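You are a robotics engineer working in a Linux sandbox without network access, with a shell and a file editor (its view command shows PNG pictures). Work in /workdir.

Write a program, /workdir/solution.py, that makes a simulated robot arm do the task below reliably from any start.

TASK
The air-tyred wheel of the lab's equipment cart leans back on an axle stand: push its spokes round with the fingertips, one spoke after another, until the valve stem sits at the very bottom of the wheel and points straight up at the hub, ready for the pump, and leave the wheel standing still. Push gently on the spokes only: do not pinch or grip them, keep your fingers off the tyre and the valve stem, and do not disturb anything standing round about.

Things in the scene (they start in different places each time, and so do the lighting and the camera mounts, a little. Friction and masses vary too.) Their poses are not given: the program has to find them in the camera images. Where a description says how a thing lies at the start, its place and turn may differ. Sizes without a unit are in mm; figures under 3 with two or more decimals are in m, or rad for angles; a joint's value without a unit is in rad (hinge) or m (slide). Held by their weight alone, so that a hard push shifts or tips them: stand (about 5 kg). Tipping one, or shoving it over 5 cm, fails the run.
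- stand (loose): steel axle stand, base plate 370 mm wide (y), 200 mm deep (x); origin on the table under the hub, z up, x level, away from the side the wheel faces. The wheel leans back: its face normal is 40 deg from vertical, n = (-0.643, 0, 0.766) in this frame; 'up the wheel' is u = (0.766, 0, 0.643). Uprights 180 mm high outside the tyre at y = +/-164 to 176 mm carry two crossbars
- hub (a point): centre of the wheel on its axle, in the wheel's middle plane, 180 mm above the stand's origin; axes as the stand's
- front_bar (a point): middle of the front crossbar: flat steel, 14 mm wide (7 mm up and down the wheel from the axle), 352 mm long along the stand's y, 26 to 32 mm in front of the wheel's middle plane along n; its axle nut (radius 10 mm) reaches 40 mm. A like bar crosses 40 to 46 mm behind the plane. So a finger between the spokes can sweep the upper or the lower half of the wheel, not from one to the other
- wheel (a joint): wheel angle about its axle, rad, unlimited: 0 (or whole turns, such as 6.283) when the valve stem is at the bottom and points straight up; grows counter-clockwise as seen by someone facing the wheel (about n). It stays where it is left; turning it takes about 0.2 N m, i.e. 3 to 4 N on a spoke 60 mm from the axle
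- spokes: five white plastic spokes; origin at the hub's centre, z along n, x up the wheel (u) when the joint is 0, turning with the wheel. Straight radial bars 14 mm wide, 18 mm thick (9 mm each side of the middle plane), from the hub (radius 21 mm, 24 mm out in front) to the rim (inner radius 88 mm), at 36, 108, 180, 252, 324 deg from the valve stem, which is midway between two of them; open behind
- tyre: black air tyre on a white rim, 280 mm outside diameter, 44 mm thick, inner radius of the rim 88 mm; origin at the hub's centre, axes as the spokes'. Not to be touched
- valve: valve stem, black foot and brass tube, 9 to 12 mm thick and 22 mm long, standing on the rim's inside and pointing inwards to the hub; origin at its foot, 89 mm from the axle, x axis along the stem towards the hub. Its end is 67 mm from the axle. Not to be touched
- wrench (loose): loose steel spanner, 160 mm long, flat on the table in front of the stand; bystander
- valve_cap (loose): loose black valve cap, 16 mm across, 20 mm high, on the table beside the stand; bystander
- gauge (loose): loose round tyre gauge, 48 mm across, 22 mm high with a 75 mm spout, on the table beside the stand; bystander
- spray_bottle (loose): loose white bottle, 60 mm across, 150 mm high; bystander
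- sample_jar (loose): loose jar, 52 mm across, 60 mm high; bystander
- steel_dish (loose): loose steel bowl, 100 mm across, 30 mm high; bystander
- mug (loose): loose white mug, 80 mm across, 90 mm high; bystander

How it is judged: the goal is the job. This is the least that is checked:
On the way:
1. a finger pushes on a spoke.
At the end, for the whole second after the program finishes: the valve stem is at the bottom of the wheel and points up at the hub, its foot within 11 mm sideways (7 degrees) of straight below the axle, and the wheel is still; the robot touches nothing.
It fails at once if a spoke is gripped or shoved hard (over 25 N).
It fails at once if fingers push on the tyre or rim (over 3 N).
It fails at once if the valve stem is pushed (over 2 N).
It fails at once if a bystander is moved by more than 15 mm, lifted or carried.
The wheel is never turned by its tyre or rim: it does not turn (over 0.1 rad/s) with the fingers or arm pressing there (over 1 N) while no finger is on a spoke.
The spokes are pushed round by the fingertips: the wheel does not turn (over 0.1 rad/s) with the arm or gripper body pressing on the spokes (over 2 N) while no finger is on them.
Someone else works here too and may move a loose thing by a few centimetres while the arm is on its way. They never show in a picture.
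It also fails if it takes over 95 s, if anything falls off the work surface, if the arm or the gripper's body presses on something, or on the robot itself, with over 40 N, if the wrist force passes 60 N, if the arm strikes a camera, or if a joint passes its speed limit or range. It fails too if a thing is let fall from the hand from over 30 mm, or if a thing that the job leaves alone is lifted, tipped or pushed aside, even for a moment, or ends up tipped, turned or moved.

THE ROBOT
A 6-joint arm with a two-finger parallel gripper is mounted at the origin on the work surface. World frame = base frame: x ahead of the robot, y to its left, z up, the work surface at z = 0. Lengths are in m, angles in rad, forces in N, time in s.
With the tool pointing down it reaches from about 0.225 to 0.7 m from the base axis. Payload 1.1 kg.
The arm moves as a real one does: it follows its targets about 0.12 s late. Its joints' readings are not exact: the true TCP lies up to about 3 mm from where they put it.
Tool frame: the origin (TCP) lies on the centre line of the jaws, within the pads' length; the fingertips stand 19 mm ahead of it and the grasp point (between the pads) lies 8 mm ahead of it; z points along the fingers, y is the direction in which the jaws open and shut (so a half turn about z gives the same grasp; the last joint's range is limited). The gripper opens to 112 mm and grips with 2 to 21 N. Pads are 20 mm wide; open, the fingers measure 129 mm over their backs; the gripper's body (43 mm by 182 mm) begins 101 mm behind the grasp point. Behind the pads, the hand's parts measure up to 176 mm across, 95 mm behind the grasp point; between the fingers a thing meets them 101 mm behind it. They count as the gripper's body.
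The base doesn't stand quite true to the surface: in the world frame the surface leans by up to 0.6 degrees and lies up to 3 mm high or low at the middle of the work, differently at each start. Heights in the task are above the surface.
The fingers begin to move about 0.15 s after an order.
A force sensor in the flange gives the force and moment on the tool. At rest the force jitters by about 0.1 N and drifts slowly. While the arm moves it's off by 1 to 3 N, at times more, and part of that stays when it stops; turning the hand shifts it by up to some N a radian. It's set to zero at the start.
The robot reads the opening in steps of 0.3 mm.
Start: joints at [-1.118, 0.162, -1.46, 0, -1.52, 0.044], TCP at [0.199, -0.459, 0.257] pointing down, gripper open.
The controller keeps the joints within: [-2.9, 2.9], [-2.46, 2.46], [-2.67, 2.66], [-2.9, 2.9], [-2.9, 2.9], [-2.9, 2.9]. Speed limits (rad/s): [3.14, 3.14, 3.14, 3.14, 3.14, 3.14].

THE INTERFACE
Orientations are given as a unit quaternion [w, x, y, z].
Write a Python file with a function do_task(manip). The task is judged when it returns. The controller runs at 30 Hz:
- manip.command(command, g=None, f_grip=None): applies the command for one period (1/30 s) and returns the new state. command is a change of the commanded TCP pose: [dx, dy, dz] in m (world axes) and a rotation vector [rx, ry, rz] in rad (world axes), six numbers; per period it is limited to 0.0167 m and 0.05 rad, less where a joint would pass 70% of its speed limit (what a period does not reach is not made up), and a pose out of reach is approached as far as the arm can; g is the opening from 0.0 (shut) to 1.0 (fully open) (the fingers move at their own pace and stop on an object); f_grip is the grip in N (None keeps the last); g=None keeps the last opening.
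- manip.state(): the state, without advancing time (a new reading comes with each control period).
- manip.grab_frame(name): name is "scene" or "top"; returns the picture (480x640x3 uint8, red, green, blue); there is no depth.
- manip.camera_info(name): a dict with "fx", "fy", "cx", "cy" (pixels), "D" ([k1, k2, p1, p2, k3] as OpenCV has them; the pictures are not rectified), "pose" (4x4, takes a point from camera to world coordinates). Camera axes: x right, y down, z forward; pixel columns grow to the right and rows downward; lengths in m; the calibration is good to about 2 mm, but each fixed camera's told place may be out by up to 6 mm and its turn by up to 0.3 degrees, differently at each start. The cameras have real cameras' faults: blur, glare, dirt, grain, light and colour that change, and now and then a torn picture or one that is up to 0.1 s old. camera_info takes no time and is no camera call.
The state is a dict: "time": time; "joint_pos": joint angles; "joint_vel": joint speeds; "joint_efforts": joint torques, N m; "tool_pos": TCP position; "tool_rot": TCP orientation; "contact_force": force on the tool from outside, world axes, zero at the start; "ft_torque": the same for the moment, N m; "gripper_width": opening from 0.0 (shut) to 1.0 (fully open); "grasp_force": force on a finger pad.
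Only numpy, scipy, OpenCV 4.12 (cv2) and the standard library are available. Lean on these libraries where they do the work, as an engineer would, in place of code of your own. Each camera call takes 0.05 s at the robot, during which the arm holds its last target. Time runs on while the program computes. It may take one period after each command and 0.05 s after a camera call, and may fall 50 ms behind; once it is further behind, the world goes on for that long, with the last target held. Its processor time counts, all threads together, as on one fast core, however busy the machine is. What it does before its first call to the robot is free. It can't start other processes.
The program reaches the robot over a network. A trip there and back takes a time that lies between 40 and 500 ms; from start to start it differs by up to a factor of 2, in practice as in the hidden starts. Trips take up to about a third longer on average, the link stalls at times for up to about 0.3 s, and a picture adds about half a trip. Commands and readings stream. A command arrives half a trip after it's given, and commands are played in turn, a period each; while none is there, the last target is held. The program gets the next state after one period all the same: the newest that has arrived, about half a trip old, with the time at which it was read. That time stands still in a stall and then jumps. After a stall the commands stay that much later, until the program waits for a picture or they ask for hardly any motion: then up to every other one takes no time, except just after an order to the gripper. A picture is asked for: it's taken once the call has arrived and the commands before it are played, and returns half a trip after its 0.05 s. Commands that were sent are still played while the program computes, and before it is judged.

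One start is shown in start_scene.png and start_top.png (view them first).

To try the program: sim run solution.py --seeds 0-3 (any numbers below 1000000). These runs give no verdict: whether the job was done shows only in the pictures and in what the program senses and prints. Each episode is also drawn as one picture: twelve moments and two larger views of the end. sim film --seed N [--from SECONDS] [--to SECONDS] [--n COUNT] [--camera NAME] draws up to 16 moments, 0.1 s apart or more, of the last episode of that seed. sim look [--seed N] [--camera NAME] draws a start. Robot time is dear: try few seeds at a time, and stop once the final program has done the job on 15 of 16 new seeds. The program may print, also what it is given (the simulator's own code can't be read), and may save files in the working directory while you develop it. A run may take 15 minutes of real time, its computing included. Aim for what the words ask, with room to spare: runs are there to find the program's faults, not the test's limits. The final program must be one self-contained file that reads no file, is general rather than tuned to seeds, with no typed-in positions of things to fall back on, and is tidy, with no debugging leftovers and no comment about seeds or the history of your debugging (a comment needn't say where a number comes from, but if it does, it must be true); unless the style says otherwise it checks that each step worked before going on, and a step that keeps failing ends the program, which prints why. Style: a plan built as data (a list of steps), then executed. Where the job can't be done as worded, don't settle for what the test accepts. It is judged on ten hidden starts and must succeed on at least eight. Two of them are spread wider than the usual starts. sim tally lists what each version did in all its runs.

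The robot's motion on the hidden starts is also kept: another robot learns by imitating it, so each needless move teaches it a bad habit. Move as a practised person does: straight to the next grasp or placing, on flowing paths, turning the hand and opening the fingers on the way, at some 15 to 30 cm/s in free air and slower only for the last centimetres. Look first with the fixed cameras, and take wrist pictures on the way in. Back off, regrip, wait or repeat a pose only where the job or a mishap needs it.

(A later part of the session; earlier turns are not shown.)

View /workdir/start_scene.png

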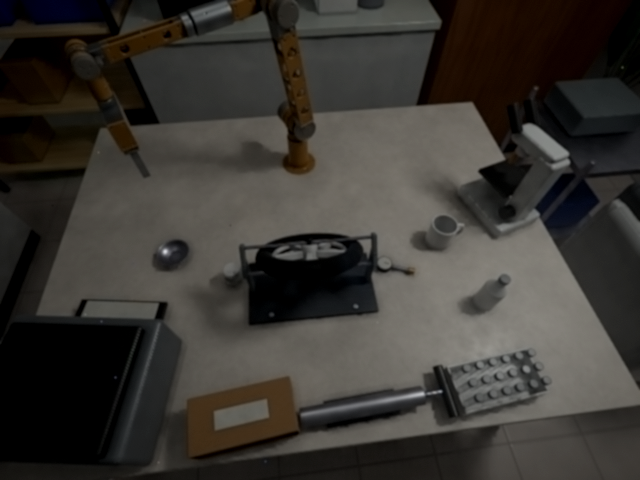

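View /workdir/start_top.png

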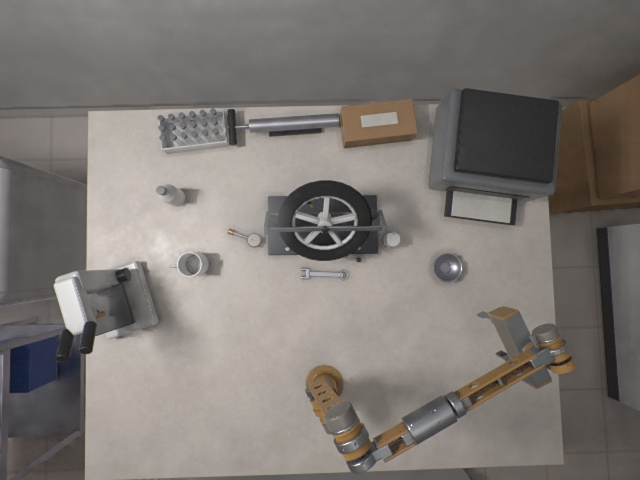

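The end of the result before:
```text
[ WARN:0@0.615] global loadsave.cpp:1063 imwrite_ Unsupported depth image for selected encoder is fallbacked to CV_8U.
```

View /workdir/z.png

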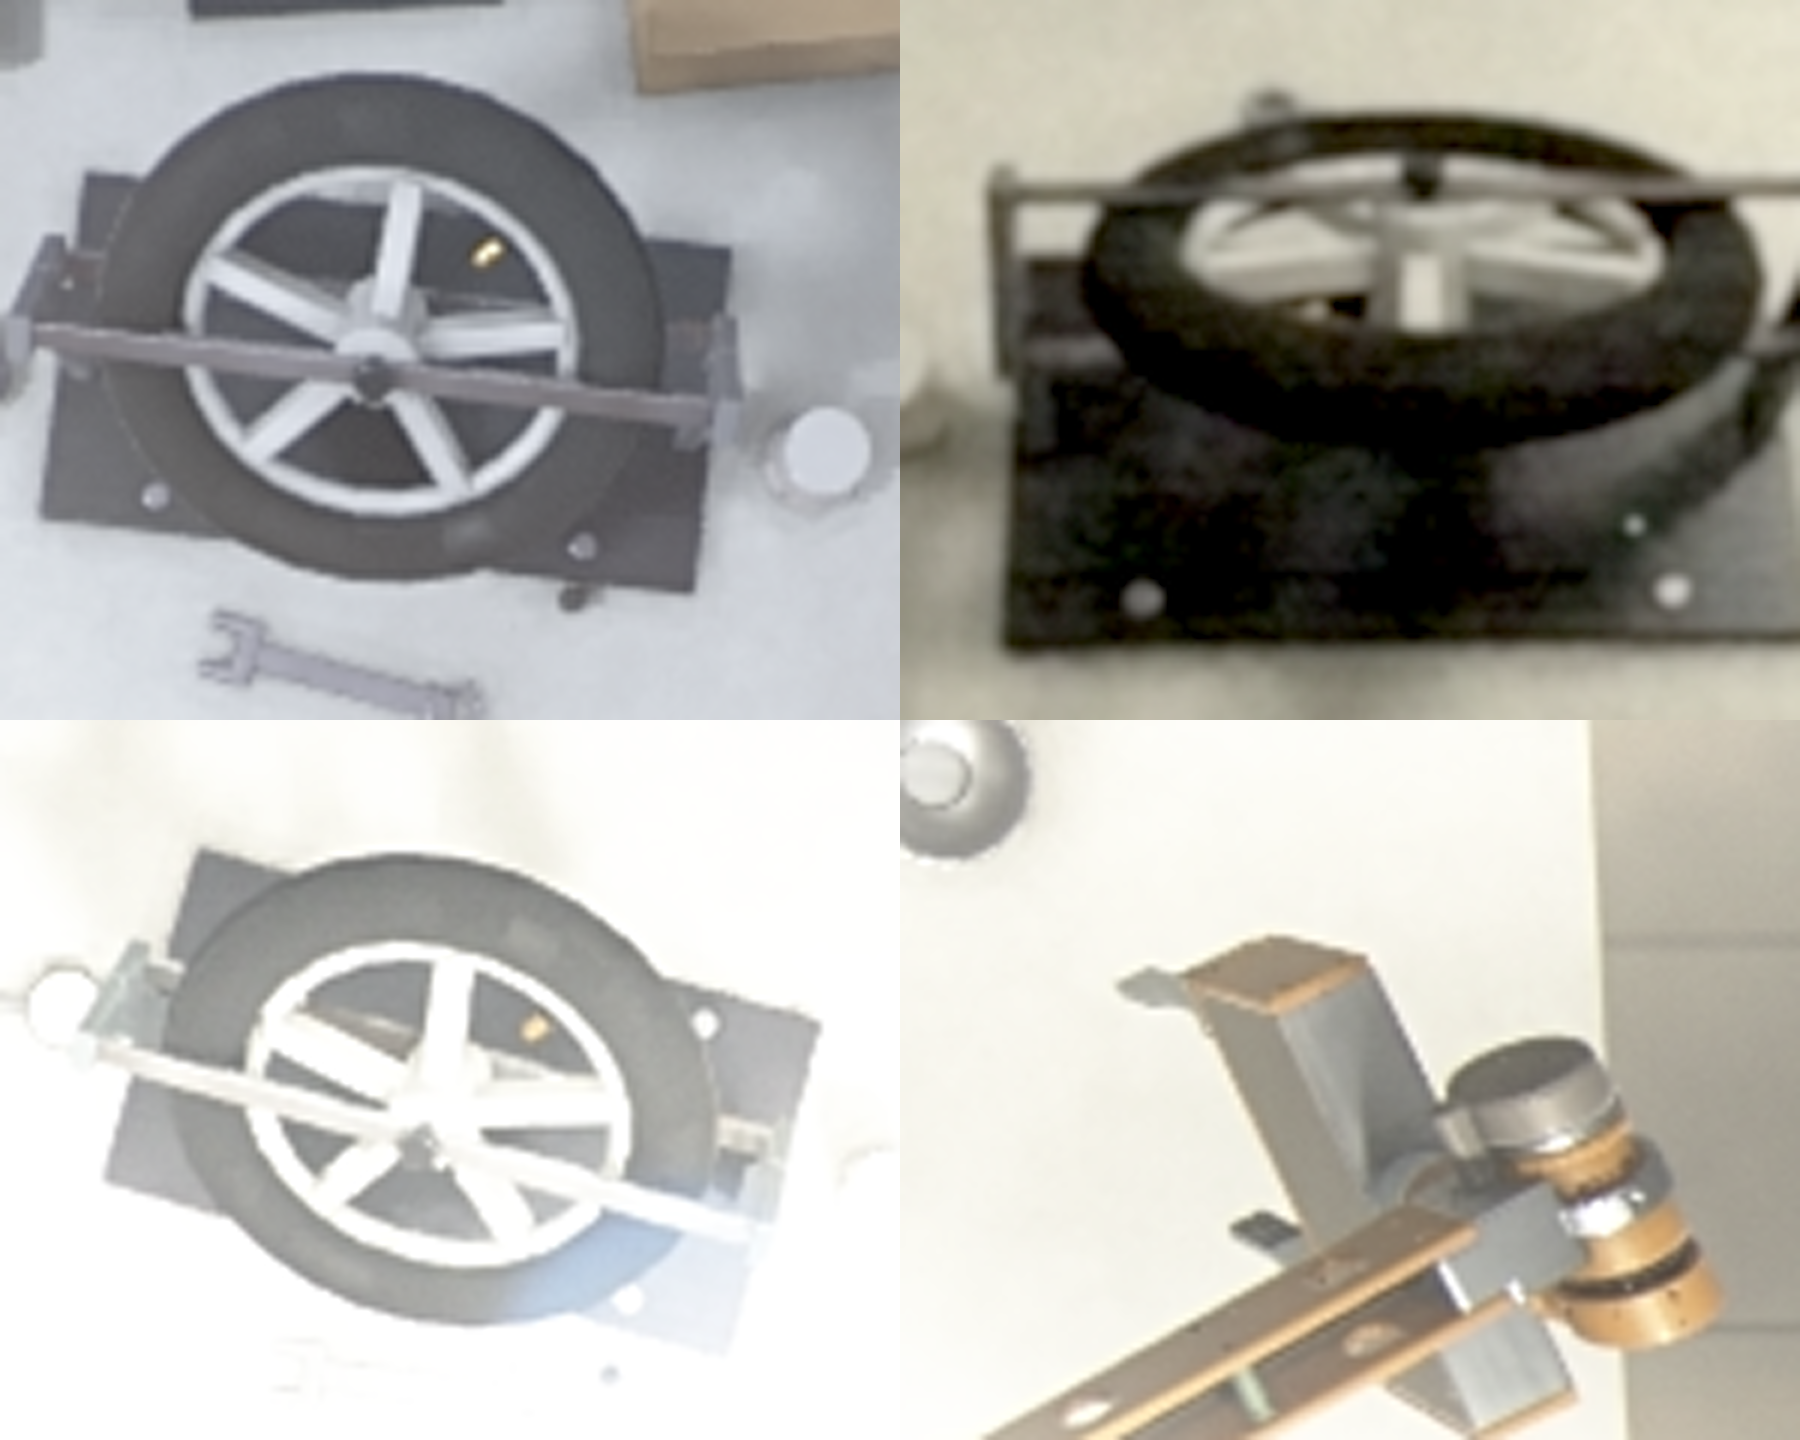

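```bash
cd /workdir; cat > vis.py <<'E'
import cv2
import numpy as np
from scipy.spatial.transform import Rotation

cv2.setNumThreads(1)
rad = np.radians
LEAN = rad(40)
HUB_HEIGHT = 0.180
PITCH = rad(72)
SH = dict(plate=0.008, rim_out=0.098, rim_half=0.012, tyre_r=0.022, up_half=0.02, hub_back=0.024)

def stand_frame(pose):
    T = np.eye(4)
    T[:3, :3] = Rotation.from_euler("z", pose[3]).as_matrix()
    T[:3, 3] = pose[:3]
    return T

def wheel_frame(pose, angle=0.0):
    T = np.eye(4)
    T[:3, :3] = Rotation.from_euler("YZ", [-LEAN, angle]).as_matrix()
    T[2, 3] = HUB_HEIGHT
    return stand_frame(pose) @ T

def apply(T, p):
    return np.asarray(p) @ T[:3, :3].T + T[:3, 3]

def box(lo, hi):
    c = np.array([[x, y, z] for x in (lo[0], hi[0]) for y in (lo[1], hi[1]) for z in (lo[2], hi[2])])
    return c[[[0, 1, 3, 2], [4, 6, 7, 5], [0, 4, 5, 1], [2, 3, 7, 6], [0, 2, 6, 4], [1, 5, 7, 3]]]

def lathe(profile, count=30):
    a = np.linspace(0, 2*np.pi, count+1)
    g = np.array([np.c_[r*np.cos(a), r*np.sin(a), np.full_like(a, z)] for r, z in profile])
    return np.stack([g[:-1, :-1], g[:-1, 1:], g[1:, 1:], g[1:, :-1]], 2).reshape(-1, 4, 3)

def build_model():
    parts = []
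    def add(name, frame, layer, quads): parts.append((name, frame, layer, quads))
    add("plate", 0, 0, box((-.1, -.185, 0), (.1, .185, SH['plate'])))
    for s in (-1, 1):
        y0, y1 = sorted((s*.164, s*.176))
        add(f"post{s}", 0, 1, box((-SH['up_half'], y0, SH['plate']), (SH['up_half'], y1, .18)))
        add(f"post{s}", 1, 1, box((-.012, y0, -.046), (.012, y1, .032)))
    add("back bar", 1, 2, box((-.007, -.164, -.046), (.007, .164, -.040)))
    t = np.linspace(-np.pi, np.pi, 11); r = SH['tyre_r']
    add("tyre", 1, 3, lathe(np.c_[.14-r+r*np.cos(t), .022*np.sin(t)], 40))
    h = SH['rim_half']
    add("rim face", 1, 3, lathe([(SH['rim_out'], h), (.088, h)], 40))
    add("rim bed", 1, 3, lathe([(.088, h), (.088, -h)], 40))
    add("hub side", 1, 3, lathe([(.021, -SH['hub_back']), (.021, -.009), (.021, .009), (.021, .024)], 12))
    add("hub face", 1, 4, lathe([(.021, .024), (0, .024)], 12))
    for k in range(5):
        R = Rotation.from_euler("z", k*PITCH).as_matrix()
        for r0, r1 in zip([.020, .037, .054, .071], [.037, .054, .071, .088]):
            q = box((r0, -.007, -.009), (r1, .007, .009)) @ R.T
            add("spoke face", 2, 3, q[5:6]); add(f"spoke{k}a", 2, 3, q[2:3]); add(f"spoke{k}b", 2, 3, q[3:4])
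    q = box((-.007, -.176, .026), (.007, .176, .032))
    add("bar side", 1, 5, q[:4]); add("bar face", 1, 5, q[5:])
    add("nut", 1, 6, lathe([(.01, .032), (.01, .04), (0, .04)], 8))
    names = ["table"] + list(dict.fromkeys(p[0] for p in parts))
    rep = lambda f: np.concatenate([np.full(len(p[3]), f(p)) for p in parts])
    return names, np.concatenate([p[3] for p in parts]), rep(lambda p: names.index(p[0])), rep(lambda p: p[1]), rep(lambda p: p[2])

NAMES, QUADS, PART, FRAME, LAYER = build_model()

class Camera:
    def __init__(self, info, blur):
        self.K = np.array([[info['fx'], 0, info['cx']], [0, info['fy'], info['cy']], [0, 0, 1]])
        self.pose = np.array(info['pose']); self.inv = np.linalg.inv(self.pose); self.blur = blur
        self.maps = cv2.initUndistortRectifyMap(self.K, np.asarray(info['D'], float), None, self.K, (640, 480), cv2.CV_32FC1)
    def rectify(self, im): return cv2.remap(im, *self.maps, cv2.INTER_CUBIC).astype(np.float32)
    def project(self, p):
        q = apply(self.inv, p) @ self.K.T
        return q[..., :2]/q[..., 2:]
    def on_plane(self, px, z):
        d = self.pose[:3, :3] @ np.linalg.solve(self.K, [*px, 1.0])
        return self.pose[:3, 3] + d*(z-self.pose[2, 3])/d[2]

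SS = 4
def world_quads(pose):
    w = np.empty_like(QUADS)
    for k, T in enumerate((stand_frame(pose), wheel_frame(pose), wheel_frame(pose, pose[4]))):
        w[FRAME == k] = apply(T, QUADS[FRAME == k])
    return w

def render(cam, pose, win):
    x, y, w, h = win
    q = world_quads(pose)
    ray = q.mean(1) - cam.pose[:3, 3]
    facing = np.einsum('ij,ij->i', np.cross(q[:, 2]-q[:, 0], q[:, 3]-q[:, 1]), ray) < 0
    order = np.lexsort((-np.linalg.norm(ray, axis=1), LAYER)); order = order[facing[order]]
    px = np.rint(((cam.project(q[order]) - (x, y) + .5)*SS - .5)*16).astype(np.int32)
    out = np.zeros((h*SS, w*SS), np.uint8)
    for p, k in zip(px, PART[order].tolist()):
        cv2.fillConvexPoly(out, p, k, cv2.LINE_8, 4)
    return out

def shade(labels, tones):
    lut = np.zeros(256, np.float32); lut[:len(tones)] = tones
    return cv2.resize(cv2.LUT(labels, lut), None, fx=1/SS, fy=1/SS, interpolation=cv2.INTER_AREA)

def window(cam, pose, margin=6):
    p = cam.project(world_quads(pose)).reshape(-1, 2)
    lo = np.clip(np.floor(p.min(0))-margin, 0, (600, 440)).astype(int); hi = np.clip(np.ceil(p.max(0))+margin, lo+40, (640, 480)).astype(int)
    return (*lo, *(hi-lo))

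def gauss(a, s): return cv2.GaussianBlur(a, (0, 0), s)

def detail(a, seen, s=4.0):
    return (a - gauss(a*seen, s)/(gauss(seen, s)+1e-3))*seen

TYPICAL = np.array([.8 if n == 'table' else .15 if n in ('tyre', 'nut') else .2 if n in ('plate', 'back bar') else .45 if n[:3] in ('bar', 'pos') else .8 for n in NAMES])

def search(cam, grey, seen):
    """coarse"""
    small = lambda a: cv2.resize(a, None, fx=.5, fy=.5, interpolation=cv2.INTER_AREA)
    img = detail(small(np.log(grey.clip(0)+20)), small(seen), 5)
    centre = cam.on_plane((320, 220), HUB_HEIGHT)
    tones = TYPICAL.copy(); 
    best = []
    for yaw in rad(np.arange(-48, 49, 8)):
        pose = np.array([*centre[:2], 0, yaw, 0])
        win = (240, 156, 160, 128)
        t = np.mean([shade(render(cam, pose+[0, 0, 0, 0, a], win), tones) for a in (0, PITCH/2)], 0)
        t = small(np.log(t+.1)); t = detail(t, np.ones_like(t), 5)
        _, score, _, at = cv2.minMaxLoc(cv2.matchTemplate(img, t, cv2.TM_CCOEFF_NORMED))
        best.append((score, yaw, 2*np.array(at)+(80, 64)))
    score, yaw, px = max(best, key=lambda b: b[0])
    return np.array([*cam.on_plane(px, HUB_HEIGHT)[:2], 0, yaw, 0]), score

def sample(im, px):
    px = px.astype(np.float32)
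    return cv2.remap(im, px[..., 0], px[..., 1], cv2.INTER_LINEAR)

def polar(r, a, z):
    r, a = np.broadcast_arrays(r, a)
    return np.stack([r*np.cos(a), r*np.sin(a), np.broadcast_to(z, r.shape)], -1)

def spoke_phase(cam, grey, seen, pose):
    a = rad(np.arange(0, 360, 2.))
    p = polar(np.linspace(.04, .075, 8)[:, None], a, .003)
    px = cam.project(apply(wheel_frame(pose), p))
    w = sample(seen, px); v = sample(grey, px); v = (v-np.average(v, weights=w+1e-6))*w
    return np.angle((v*np.exp(5j*a)).sum())/5

def fit(cam, grey, seen, pose, blurs=(2, 1, 0, 0, 0), free=(0, 1, 3, 4), dbg=None):
    pose = pose.copy()
    win = x, y, w, h = window(cam, pose)
    img, seen = grey[y:y+h, x:x+w], seen[y:y+h, x:x+w]
    steps = np.array([.001, .001, .001, .01, .02])
    weight = np.ones(w*h, np.float32)
    pix = (np.arange(h*SS)[:, None]//SS*w + np.arange(w*SS)//SS)*len(NAMES)
    for extra in blurs:
        prep = lambda a, own=0: detail(gauss(a, np.hypot(extra+.5, own)), seen).ravel()
        labels = render(cam, pose, win)
        cover = (np.bincount((pix+labels).ravel(), minlength=w*h*len(NAMES)).astype(np.float32)/SS**2).reshape(h, w, -1)
        A = np.stack([prep(np.ascontiguousarray(cover[..., k]), cam.blur) for k in range(1, len(NAMES))], 1)
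        b = prep(img)
        t0 = A @ (TYPICAL[1:]-TYPICAL[0]).astype(np.float32)
        prior = (TYPICAL[1:]-TYPICAL[0])*(t0@b)/(t0@t0)
        Aw = A*weight[:, None]
        tones = np.linalg.solve(Aw.T@A+np.eye(len(prior)), Aw.T@b+prior)
        model = A@tones; res = b-model
        weight = (1/(1+(res/(.5*model.std()))**2)).astype(np.float32)
        J = []
        for k in free:
            d = np.zeros(5); d[k] = steps[k]
            J.append(prep(shade(render(cam, pose+d, win), np.r_[0, tones])-shade(render(cam, pose-d, win), np.r_[0, tones]), cam.blur)/2/steps[k])
        J = np.stack(J, 1).astype(float); Jw = J*weight[:, None]
        st = np.linalg.solve(Jw.T@J, Jw.T@res)
        pose[list(free)] += st
    if dbg is not None: dbg.update(b=b.reshape(h, w), m=model.reshape(h, w), st=st, tones=tones)
    return pose, np.corrcoef(b, model)[0, 1]

def valve_scores(cam, rgb, seen, pose):
    out = []
    yellow = gauss(rgb[..., 0]*.6+rgb[..., 1]*.4-rgb[..., 2], .7)
    for k in range(5):
        T = wheel_frame(pose, pose[4]+k*PITCH+np.pi)
        at = lambda ys: cam.project(apply(T, [[[r, y, 0] for r in (.069, .073, .077)] for y in ys]))
        out.append((sample(yellow, at([-.002, .002])).mean()-sample(yellow, at([-.016, -.013, .013, .016])).mean())*sample(seen, at([0])).min())
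    return np.array(out)
E
cat > t1.py <<'E'
import glob,pickle,time
from vis import *
np.set_printoptions(precision=1,suppress=True,linewidth=200)
sc=np.array([1e3,1e3,1e3,57.3,57.3]);ims=[];out={}
for f in sorted(glob.glob('data/*.pkl')):
    d=pickle.load(open(f,'rb'));top=Camera(d['info']['top'],.6);scn=Camera(d['info']['scene'],1.1)
    seen=np.ones((480,640),np.float32);P=[]
    for im in d['top']:
        t=time.time();rgb=top.rectify(im);g=rgb.mean(2)
        p0,s=search(top,g,seen);p0[4]=spoke_phase(top,g,seen,p0);t1=time.time();D={}
        p,c=fit(top,g,seen,p0,dbg=D);t2=time.time();P.append(p)
    E={};p2,c2=fit(scn,scn.rectify(d['scene'][0]).mean(2),seen,p,dbg=E)
    print('%.2f %.2f %.2f'%(s,c,c2),p*sc,(p0-p)*sc,(P[0]-p)*sc,(p2-p)*sc,valve_scores(top,rgb,seen,p),'%.2f %.2f'%(t1-t,t2-t1));out[f]=(p,p2)
    row=[]
    for X in(D,E):
        k=40/X['m'].std();row+=[cv2.resize(128+k*a.astype(np.float32),(300,240),interpolation=cv2.INTER_CUBIC) for a in(X['b'],X['m'],X['b']-X['m'])]
    ims.append(np.hstack(row))
pickle.dump(out,open('poses.pkl','wb'))
cv2.imwrite('z.png',np.vstack(ims[::2]).clip(0,255).astype('uint8'))
E
OMP_NUM_THREADS=1 python3 t1.py
```

View /workdir/z.png

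```text
0.49 0.61 0.28 [629.4 182.4   0.    2.4  30.3] [ 1.   1.   0.  -2.4  3.1] [-0. -0.  0.  0. -0.] [1.3 0.9 0.  1.1 3.4] [ 0.6 -0.7 30.9 -0.2  1.2] 0.18 0.29
0.61 0.77 0.46 [529.7  -2.    0.  -16.7  -8. ] [-0.4  1.6  0.   0.7 -1.7] [-0. -0.  0.  0. -0.] [-3.8 -2.5  0.  -0.2  3.7] [-0.1  1.4 -0.4 18.2 -0.1] 0.19 0.34
0.64 0.76 0.66 [631.7  34.9   0.  -15.  -26.4] [ 0.9 -1.9  0.  -1.   1.8] [-0.  -0.   0.  -0.   0.1] [-1.8  2.6  0.   0.4 -1.4] [-1.2 -3.4  1.5 27.9 -2.3] 0.16 0.29
0.65 0.75 0.62 [604.7  35.9   0.    2.1  -0.1] [-1.7 -2.   0.  -2.1  2.4] [-0.  0.  0.  0. -0.] [ 1.7  2.2  0.   0.5 -1.3] [ 0.5  2.2 22.7 -0.   3.2] 0.19 0.30
0.52 0.85 0.76 [627.8 -65.9   0.  -14.8 -26.2] [ 0.6 -2.2  0.  -1.2  0.6] [-0.  0.  0.  0.  0.] [-0.8  1.6  0.   0.1 -0.2] [ 0.1  0.4  1.9 23.9 -1.7] 0.15 0.30
0.67 0.78 0.73 [625.1  57.3   0.   -7.8  -4.5] [-1.9 -3.4  0.  -0.2 -0.2] [ 0.  0.  0.  0. -0.] [ 2.  -1.5  0.   0.7 -0.3] [ 0.7  0.6 39.2  1.2 -0.9] 0.13 0.25
0.60 0.84 0.78 [584.8  53.4   0.   -3.4   7.3] [ 0.6  3.7  0.   3.4 -0.9] [-0.  0.  0.  0. -0.] [ 2.3  2.8  0.  -0.5  0.3] [ 1.1 -1.1 -1.  39.   0.2] 0.19 0.32
0.58 0.72 0.74 [491.9  18.3   0.   -9.   17.4] [ 1.9 -2.   0.   1.   0.2] [ 0.  0.  0.  0. -0.] [-1.8  3.6  0.   0.4 -1.2] [-0.3 -2.1 16.7 -0.7 -1.9] 0.20 0.30
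0.61 0.78 0.48 [633.   22.2   0.    9.2 -16.4] [-1.2  0.7  0.  -1.2  0.7] [-0. -0.  0. -0.  0.] [-0.8  2.1  0.   0.1  0.4] [-2.8 -3.5 -1.  24.8 -5.1] 0.17 0.29
0.65 0.83 0.71 [501.4  73.8   0.    9.6  -2.6] [-0.1  2.6  0.  -1.6  0.8] [ 0.  0.  0. -0.  0.] [ 6.5 -0.2  0.   0.   0.9] [ 0.2 -1.5  0.1 21.7 -0.4] 0.15 0.26
0.55 0.80 0.76 [ 554.3 -158.3    0.   -13.6  -33.9] [-1.1 -2.8  0.  -2.4  2.9] [ 0.  0.  0. -0.  0.] [ 3.   4.7  0.   1.3 -1.5] [ 0.3  0.8 -0.5 31.8 -1.6] 0.20 0.35
0.54 0.77 0.76 [464.6  94.    0.  -16.    4.1] [ 0.5 -1.4  0.  -0.   0.9] [ 0.6 -0.2  0.   0.1  0.4] [ 4.8 -2.7  0.  -0.5 -0.2] [ 0.4  1.7 26.  -0.6  7.8] 0.19 0.30
```

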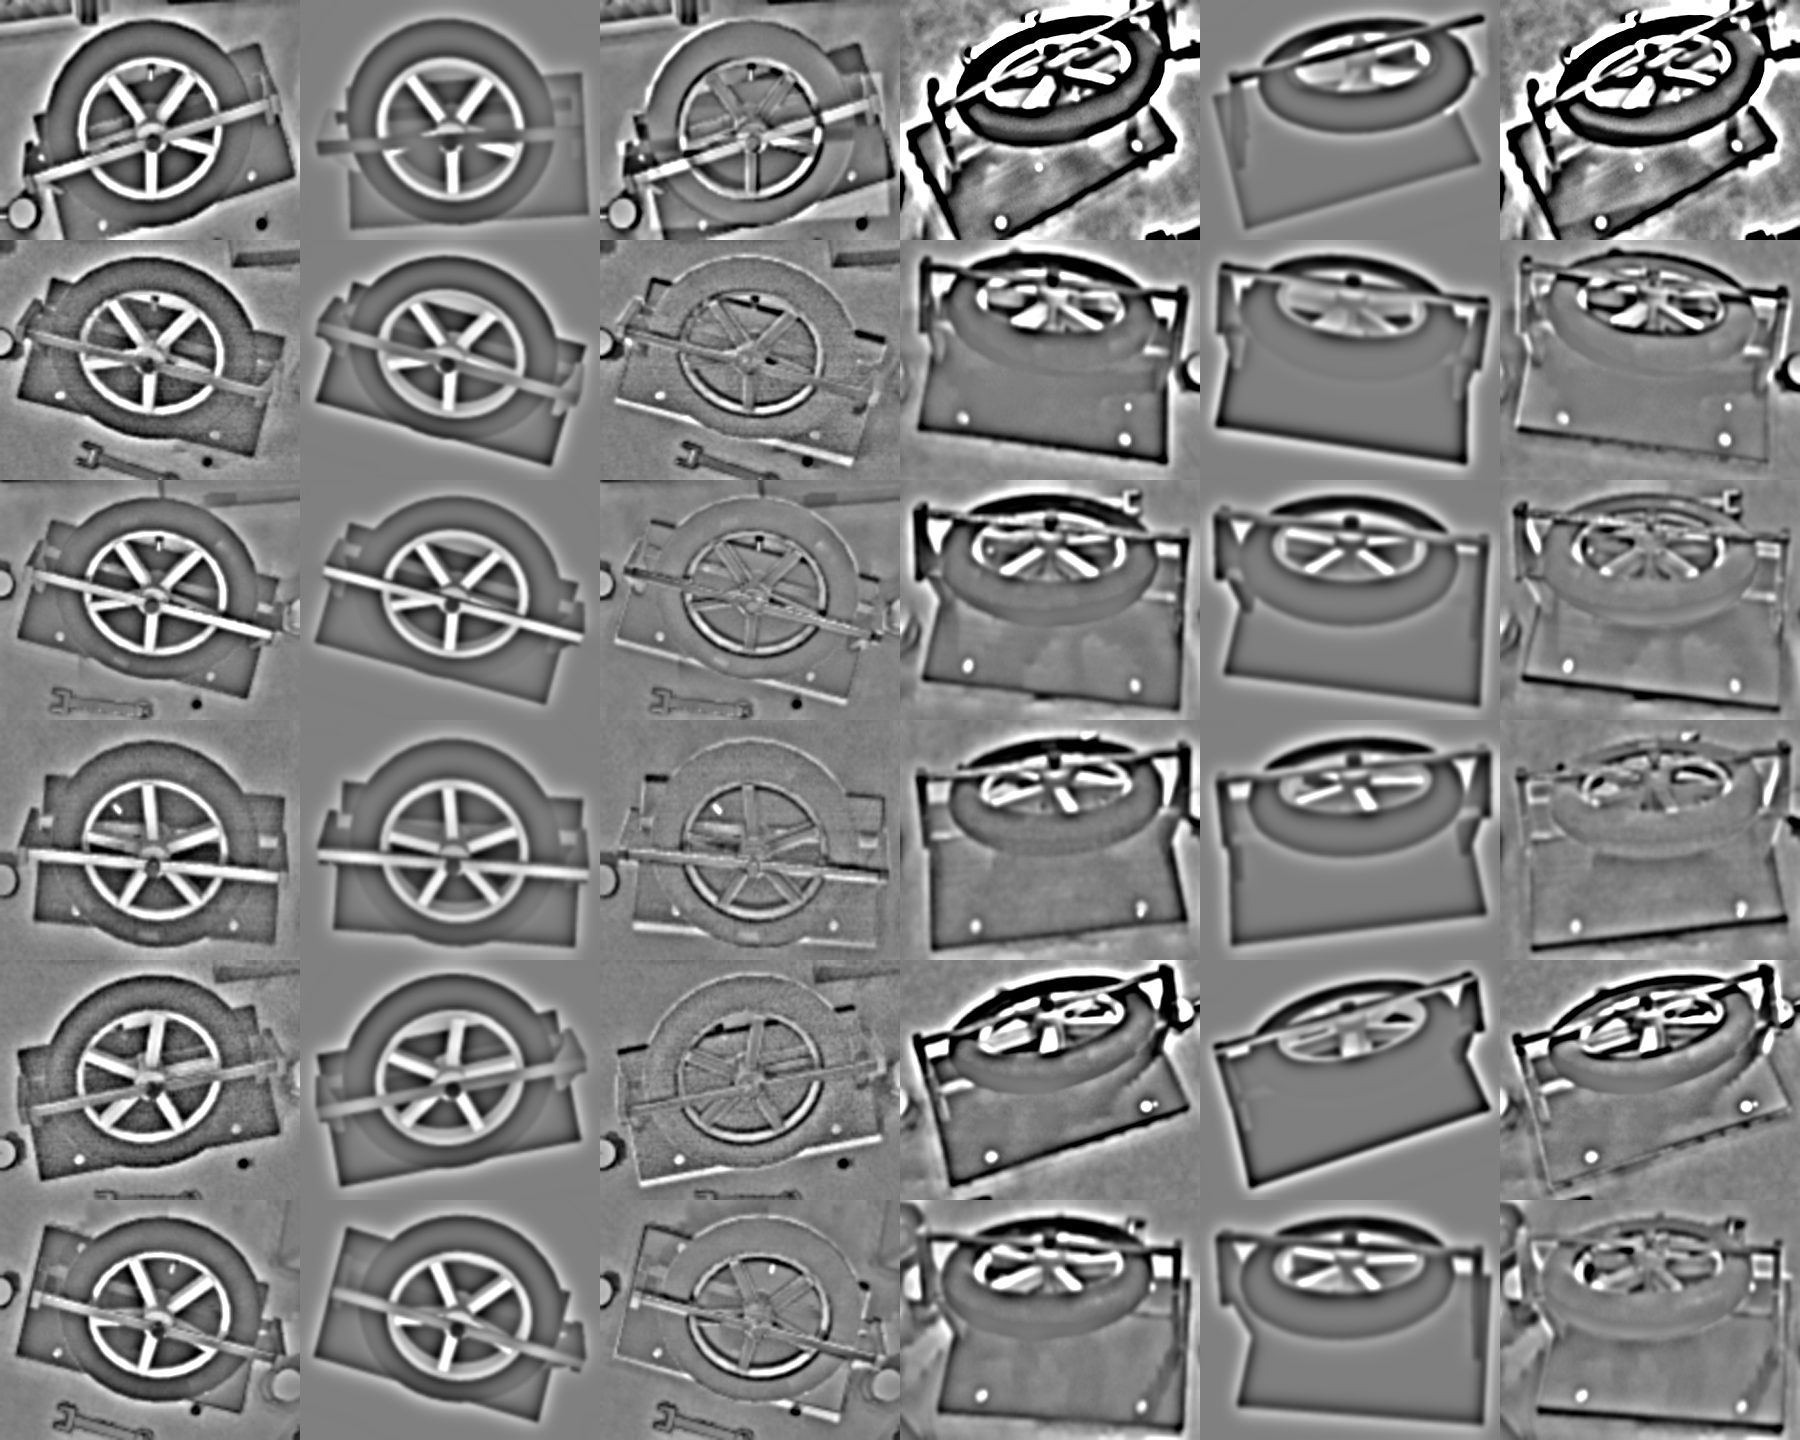

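```bash
cd /workdir; python3 - <<'E'
s=open('vis.py').read()
s=s.replace("SH = dict(plate=0.008,","SH = dict(px0=-.092,px1=.108,up_x=0.0,head=.012,tyre_h=.022,rim_in=.088,up_top=.18,plate=0.008,")
s=s.replace("box((-.1, -.185, 0), (.1, .185, SH['plate']))","box((SH['px0'], -.185, 0), (SH['px1'], .185, SH['plate']))")
s=s.replace("box((-SH['up_half'], y0, SH['plate']), (SH['up_half'], y1, .18))","box((SH['up_x']-SH['up_half'], y0, SH['plate']), (SH['up_x']+SH['up_half'], y1, SH['up_top']))")
s=s.replace("box((-.012, y0, -.046), (.012, y1, .032))","box((-SH['head'], y0, -.046), (SH['head'], y1, .032))")
s=s.replace(".022*np.sin(t)","SH['tyre_h']*np.sin(t)").replace("(.088, h)","(SH['rim_in'], h)").replace("(.088, -h)","(SH['rim_in'], -h)")
open('vis.py','w').write(s)
E
cat > t2.py <<'E'
import glob,pickle,time,vis
from vis import *
from multiprocessing import Pool
P=pickle.load(open('poses.pkl','rb'));fs=sorted(P)[1:]
seen=np.ones((480,640),np.float32);D=[]
for f in fs:
    d=pickle.load(open(f,'rb'));top=Camera(d['info']['top'],.6);scn=Camera(d['info']['scene'],1.1)
    D+=[(top,top.rectify(d['top'][0]).mean(2)),(scn,scn.rectify(d['scene'][0]).mean(2))]
poses=[p for f in fs for p in P[f]]
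def job(a):
    i,p,sh,bl=a;vis.SH.update(sh);vis.NAMES,vis.QUADS,vis.PART,vis.FRAME,vis.LAYER=vis.build_model()
    return fit(*D[i],seen,p,blurs=bl)
with Pool(4) as pool:
    ev=lambda sh,bl=(0,):pool.map(job,[(i,p,sh,bl) for i,p in enumerate(poses)])
    sh=dict(SH)
    for rnd,st in enumerate((.004,.002,.002,.001)):
        r=ev(sh,(1,0,0,0));poses=[x[0] for x in r];best=np.mean([x[1] for x in ev(sh)])
        for k in sh:
            for sg in(1,-1):
                ok=False
                while 1:
                    s2=dict(sh);s2[k]+=sg*st;c=np.mean([x[1] for x in ev(s2)])
                    if c>best+1e-4: best=c;sh=s2;ok=True
                    else:break
                if ok:break
        print(best,{k:round(v,4) for k,v in sh.items()},flush=True)
    print(np.round((np.array(poses[1::2])-poses[::2])*[1e3,1e3,1e3,57,57],1))
E
OMP_NUM_THREADS=1 OPENBLAS_NUM_THREADS=1 python3 t2.py
```

```text
0.8670154838341543 {'px0': -0.092, 'px1': 0.108, 'up_x': 0.004, 'head': 0.008, 'tyre_h': 0.022, 'rim_in': 0.092, 'up_top': 0.152, 'plate': 0.008, 'rim_out': 0.094, 'rim_half': 0.008, 'tyre_r': 0.022, 'up_half': 0.012, 'hub_back': 0.024}
0.8787535001103387 {'px0': -0.092, 'px1': 0.108, 'up_x': 0.002, 'head': 0.008, 'tyre_h': 0.022, 'rim_in': 0.092, 'up_top': 0.152, 'plate': 0.008, 'rim_out': 0.094, 'rim_half': 0.006, 'tyre_r': 0.022, 'up_half': 0.01, 'hub_back': 0.024}
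0.8809126643542394 {'px0': -0.09, 'px1': 0.11, 'up_x': 0.002, 'head': 0.008, 'tyre_h': 0.022, 'rim_in': 0.092, 'up_top': 0.152, 'plate': 0.008, 'rim_out': 0.096, 'rim_half': 0.006, 'tyre_r': 0.022, 'up_half': 0.01, 'hub_back': 0.024}
0.8877371715430885 {'px0': -0.091, 'px1': 0.11, 'up_x': 0.002, 'head': 0.008, 'tyre_h': 0.021, 'rim_in': 0.09, 'up_top': 0.152, 'plate': 0.008, 'rim_out': 0.096, 'rim_half': 0.006, 'tyre_r': 0.022, 'up_half': 0.01, 'hub_back': 0.024}
[[-13.1  -0.8   0.    0.3  -0.7]
 [ -6.9   3.    0.    0.4  -0.7]
 [  1.4   2.7   0.    0.1  -0.5]
 [ -0.7   0.8   0.    0.4   0. ]
 [  2.3  -2.1   0.    0.5   0.2]
 [  3.5   3.1   0.   -0.    0. ]
 [ -2.8   4.7   0.    0.1  -2.6]
 [ -8.1   0.8   0.   -0.1  -0.3]
 [  7.7   0.1   0.   -0.    0.3]
 [  3.4   4.4   0.    0.2  -0.7]
 [  6.   -3.5   0.    0.1  -0.8]]
```

```bash
cd /workdir; python3 - <<'E'
s=open('vis.py').read()
import re
s=re.sub(r"SH = dict\(.*\)","SH = {'px0': -0.09, 'px1': 0.11, 'up_x': 0.0, 'head': 0.008, 'tyre_h': 0.022, 'rim_in': 0.09, 'up_top': 0.155, 'plate': 0.008, 'rim_out': 0.096, 'rim_half': 0.006, 'tyre_r': 0.022, 'up_half': 0.01, 'hub_back': 0.024}",s)
open('vis.py','w').write(s)
open('explore.py','w').write(s+'''
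import pickle
def do_task(m):
    top=Camera(m.camera_info('top'),.6);seen=np.ones((480,640),np.float32)
    g=top.rectify(m.grab_frame('top')).mean(2)
    p,_=search(top,g,seen);p[4]=spoke_phase(top,g,seen,p);p,c=fit(top,g,seen,p);print(p,c)
    s=m.state();cur=[s['tool_pos'].copy(),Rotation.from_quat(s['tool_rot'],scalar_first=True)];log=[];shots=[]
    def go(P,R,T):
        p0,R0=cur;rv=(R*R0.inv()).as_rotvec();n=int(T*30);t=np.linspace(0,1,n+1);f=t**3*(10-15*t+6*t*t)
        for d in np.diff(f): log.append(m.command(np.r_[(P-p0)*d,rv*d],g=0.,f_grip=5))
        for _ in range(15): log.append(m.command(np.zeros(6)))
        cur[:]=P,R;s=m.state()
        print(np.round((s['tool_pos']-P)*1e3,1),np.round((Rotation.from_quat(s['tool_rot'],scalar_first=True)*R.inv()).as_rotvec(),4),s['joint_pos'].round(2),s['contact_force'].round(1),s['gripper_width'])
        shots.append((s,m.grab_frame('top'),m.grab_frame('scene')))
    W=wheel_frame(p);R=Rotation.from_matrix(W[:3,:3]@np.diag([1,-1,-1]))
    R0=Rotation.from_matrix(wheel_frame(np.zeros(5))[:3,:3]@np.diag([1,-1,-1]))
    go(np.array([.70,-.05,.60]),R0,3.5)
    go(np.array([.70,-.05,.60]),R0*Rotation.from_euler('z',np.pi/2),2.2)
    go(apply(W,[.04,.04,.075]),R,3)
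    pickle.dump(dict(p=p,log=log,shots=shots,info={c:m.camera_info(c) for c in('top','scene')}),open('/workdir/explore.pkl','wb'))
''')
E
sim run explore.py --seeds 5; python3 -c "
import pickle
from vis import *
d=pickle.load(open('explore.pkl','rb'));rows=[]
for j,c in((1,'top'),(2,'scene')):
    cam=Camera(d['info'][c],1);r=[]
    for i,s in enumerate(d['shots']):
        T=np.eye(4);T[:3,:3]=Rotation.from_quat(s[0]['tool_rot'],scalar_first=True).as_matrix();T[:3,3]=s[0]['tool_pos']
        h=100 if(c=='scene' and i<2) else 60
        x,y=cam.project(apply(T,[0,0,-.04])).astype(int);k=300/h
        im=cv2.resize(cam.rectify(s[j])[y-h:y+h,x-h:x+h,::-1],None,fx=k,fy=k,interpolation=cv2.INTER_CUBIC).clip(0,255).astype('uint8')
        for z in(.019,0,-.02,-.04,-.06,-.08):
          for a,b in((.01,.0085),(-.01,.0085),(.01,-.0085),(-.01,-.0085)):
            q=(cam.project(apply(T,[a,b,z]))-(x-h,y-h)+.5)*k;cv2.circle(im,tuple(q.astype(int).tolist()),1,(0,0,255),-1)
        r.append(im)
    rows.append(np.hstack(r))
cv2.imwrite('z.png',np.vstack(rows))"
```

View /workdir/z.png

```text
seed 5: ran (14.02 s, 0.1 s of it while the program computed)
  peaks (forces smoothed over 0.04 s; joint_speed as a share of its limit): {'wrist_N': 1.85, 'joint_speed': 0.45}
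  printed:
    [ 0.62443697  0.05756973  0.         -0.13371844 -0.08317896] 0.9158690234047522
    [-1.4 -0.9  3.1] [-0.0006 -0.0049 -0.001 ] [-0.06  0.51 -0.32  0.04 -1.61 -0.04] [-4.4 -2.1 -2.7] 0.0046057347670250895
    [-1.1 -2.7  3.1] [-0.0022  0.0024 -0.0061] [-0.06  0.53 -0.28  0.03 -1.64  1.53] [-2.2 -0.3 -1.6] 0.0046057347670250895
    [-1.1 -2.4  3.5] [-0.001  -0.0058 -0.0034] [ 0.33  0.02 -1.79 -0.45 -0.73  0.71] [-4.3 -1.7 -2.3] 0.0046057347670250895
seed 5 drawn, picture: /workdir/pics/film_13_5.png
1 run
```

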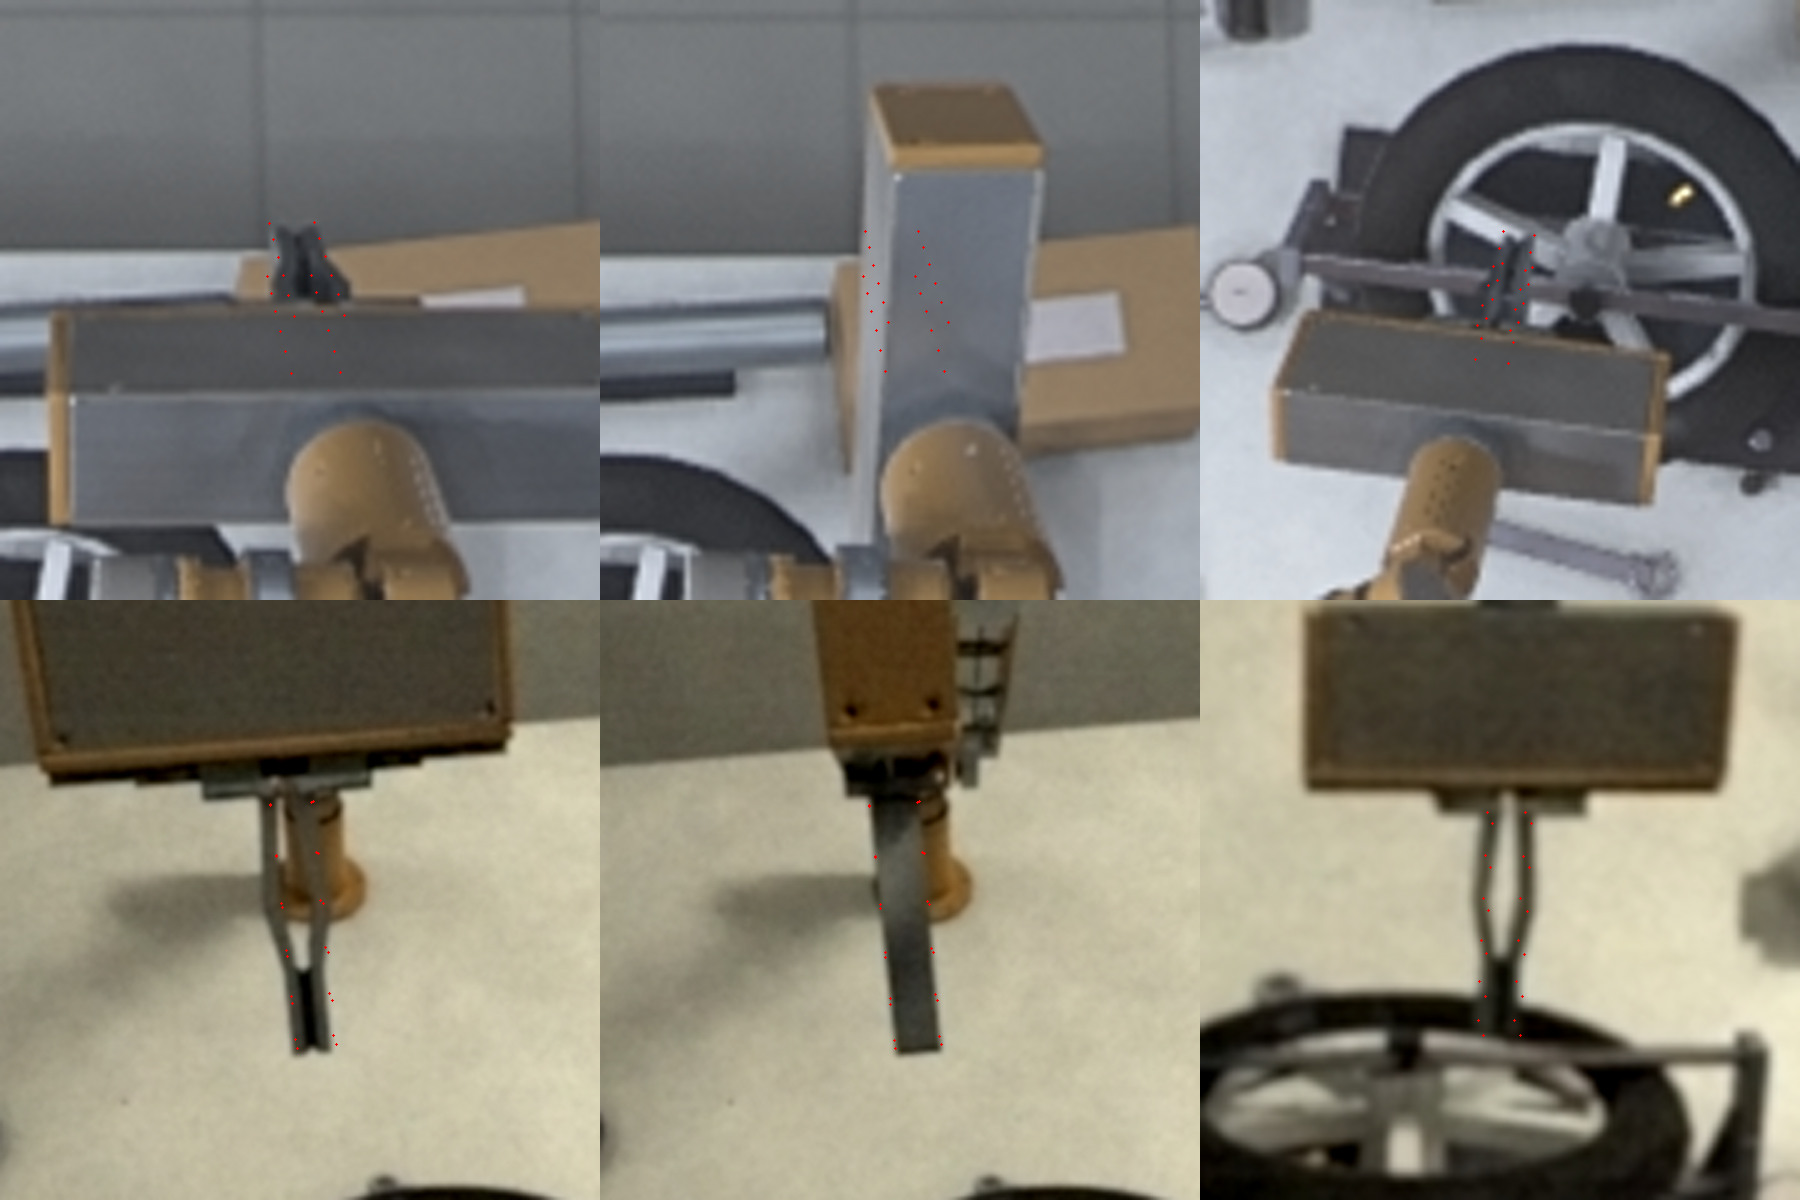

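```bash
cd /workdir; cat > kin.py <<'E'
import pickle,numpy as np
from scipy.optimize import least_squares
from scipy.spatial.transform import Rotation as R
d=pickle.load(open('explore.pkl','rb'));L=d['log'][::4]
Q=np.array([s['joint_pos'] for s in L]);P=np.array([s['tool_pos'] for s in L]);O=R.from_quat([s['tool_rot'] for s in L],scalar_first=True)
def fk(q,p,sg):
    q=np.atleast_2d(q)*sg;r=R.from_euler('z',q[:,0]);x=r.apply([p[0],0,p[1]])
    r=r*R.from_euler('y',q[:,1]);x=x+r.apply([p[2],0,p[3]])
    r=r*R.from_euler('y',q[:,2]);x=x+r.apply([p[4],0,p[5]])
    r=r*R.from_euler('z',q[:,3])*R.from_euler('y',q[:,4]);x=x+r.apply([0,0,p[6]])
    return x,r*R.from_euler('z',q[:,5])
import itertools
best=min(((least_squares(lambda p:(fk(Q,p,np.array((1,)+sg+(1,)))[0]-P).ravel(),np.full(7,.1)),np.array((1,)+sg+(1,))) for sg in itertools.product((1,-1),repeat=4)),key=lambda a:a[0].cost)
p,sg=best[0].x,best[1];print(p.round(4),sg,best[0].cost)
for s6 in(1,-1):
    sg[5]=s6;e=fk(Q,p,sg)[1].inv()*O
    if (e*e[0].inv()).magnitude().max()<.02: off=e[0];break
from vis import *
for x in(.40,.46,.55,.68):
  for y,yaw in((0,0),(.2,-25),(.2,25),(0,30)):
    W=wheel_frame([x,y,0,rad(yaw),0]);Rt=R.from_matrix(W[:3,:3]@np.diag([1,-1,-1]));o=[]
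    for pt in([.03,-.05,.01],[.035,.046,.15]):
        t=apply(W,pt)
        def f(q):
            a,b=fk(q,p,sg);return np.r_[a[0]-t,(b*off*Rt.inv()).as_rotvec()[0]]
        s=least_squares(f,[0,0,-1.8,0,-.7,0]);o.append((s.x.round(2).tolist(),round(s.cost,5)))
    print(x,y,yaw,o)
E
python3 kin.py
```

View /workdir/pics/film_13_5.png

```text
[ 0.0219  0.2181 -0.0086  0.3721 -0.0054  0.4222  0.3081] [ 1  1 -1  1 -1  1] 0.018090407164205024
0.4 0 0 [([-0.22, -0.58, -2.36, 0.23, -0.69, -0.35], np.float64(0.0)), ([0.33, -0.88, -2.21, -0.23, -1.15, 0.36], np.float64(0.0))]
0.4 0.2 -25 [([0.82, -0.27, -2.17, -0.75, -1.12, 1.56], np.float64(0.0)), ([1.11, -0.1, -1.77, -0.7, -1.48, 1.61], np.float64(0.0))]
0.4 0.2 25 [([0.29, -0.42, -2.27, 0.16, -0.61, -0.24], np.float64(0.0)), ([0.75, -0.72, -2.16, -0.23, -1.04, 0.36], np.float64(0.0))]
0.4 0 30 [([-0.46, -0.32, -2.21, 0.71, -0.96, -1.32], np.float64(0.0)), ([-0.57, -0.77, -2.18, 0.62, -1.4, -1.1], np.float64(0.0))]
0.46 0 0 [([-0.18, -0.37, -2.24, 0.2, -0.59, -0.31], np.float64(0.0)), ([0.23, -0.69, -2.15, -0.18, -1.01, 0.28], np.float64(0.0))]
0.46 0.2 -25 [([0.7, -0.14, -2.07, -0.75, -1.02, 1.48], np.float64(0.0)), ([0.98, -0.02, -1.69, -0.7, -1.4, 1.52], np.float64(0.0))]
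0.46 0.2 25 [([0.24, -0.24, -2.15, 0.24, -0.56, -0.35], np.float64(0.0)), ([0.58, -0.57, -2.09, -0.11, -0.93, 0.17], np.float64(0.0))]
0.46 0 30 [([-0.39, -0.15, -2.08, 0.72, -0.88, -1.29], np.float64(0.0)), ([-0.43, -0.6, -2.11, 0.59, -1.24, -1.03], np.float64(0.0))]
0.55 0 0 [([-0.13, -0.1, -2.04, 0.17, -0.52, -0.26], np.float64(0.0)), ([0.16, -0.42, -2.0, -0.14, -0.87, 0.21], np.float64(0.0))]
0.55 0.2 -25 [([0.57, 0.06, -1.88, -0.74, -0.93, 1.38], np.float64(0.0)), ([0.83, 0.13, -1.54, -0.69, -1.3, 1.39], np.float64(0.0))]
0.55 0.2 25 [([0.19, 0.01, -1.93, 0.31, -0.54, -0.46], np.float64(0.0)), ([0.42, -0.33, -1.95, 0.01, -0.83, -0.02], np.float64(0.0))]
0.55 0 30 [([-0.31, 0.08, -1.86, 0.71, -0.83, -1.22], np.float64(0.0)), ([-0.31, -0.35, -1.96, 0.57, -1.09, -0.99], np.float64(0.0))]
0.68 0 0 [([-0.1, 0.24, -1.68, 0.13, -0.53, -0.19], np.float64(0.0)), ([0.11, -0.05, -1.72, -0.1, -0.78, 0.16], np.float64(0.0))]
0.68 0.2 -25 [([0.44, 0.36, -1.53, -0.69, -0.89, 1.22], np.float64(0.0)), ([0.66, 0.39, -1.22, -0.65, -1.24, 1.22], np.float64(0.0))]
0.68 0.2 25 [([0.14, 0.35, -1.55, 0.33, -0.6, -0.51], np.float64(0.0)), ([0.3, 0.01, -1.66, 0.13, -0.78, -0.2], np.float64(0.0))]
0.68 0 30 [([-0.24, 0.4, -1.47, 0.64, -0.83, -1.1], np.float64(0.0)), ([-0.22, 0.0, -1.67, 0.55, -0.99, -0.93], np.float64(0.0))]
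```

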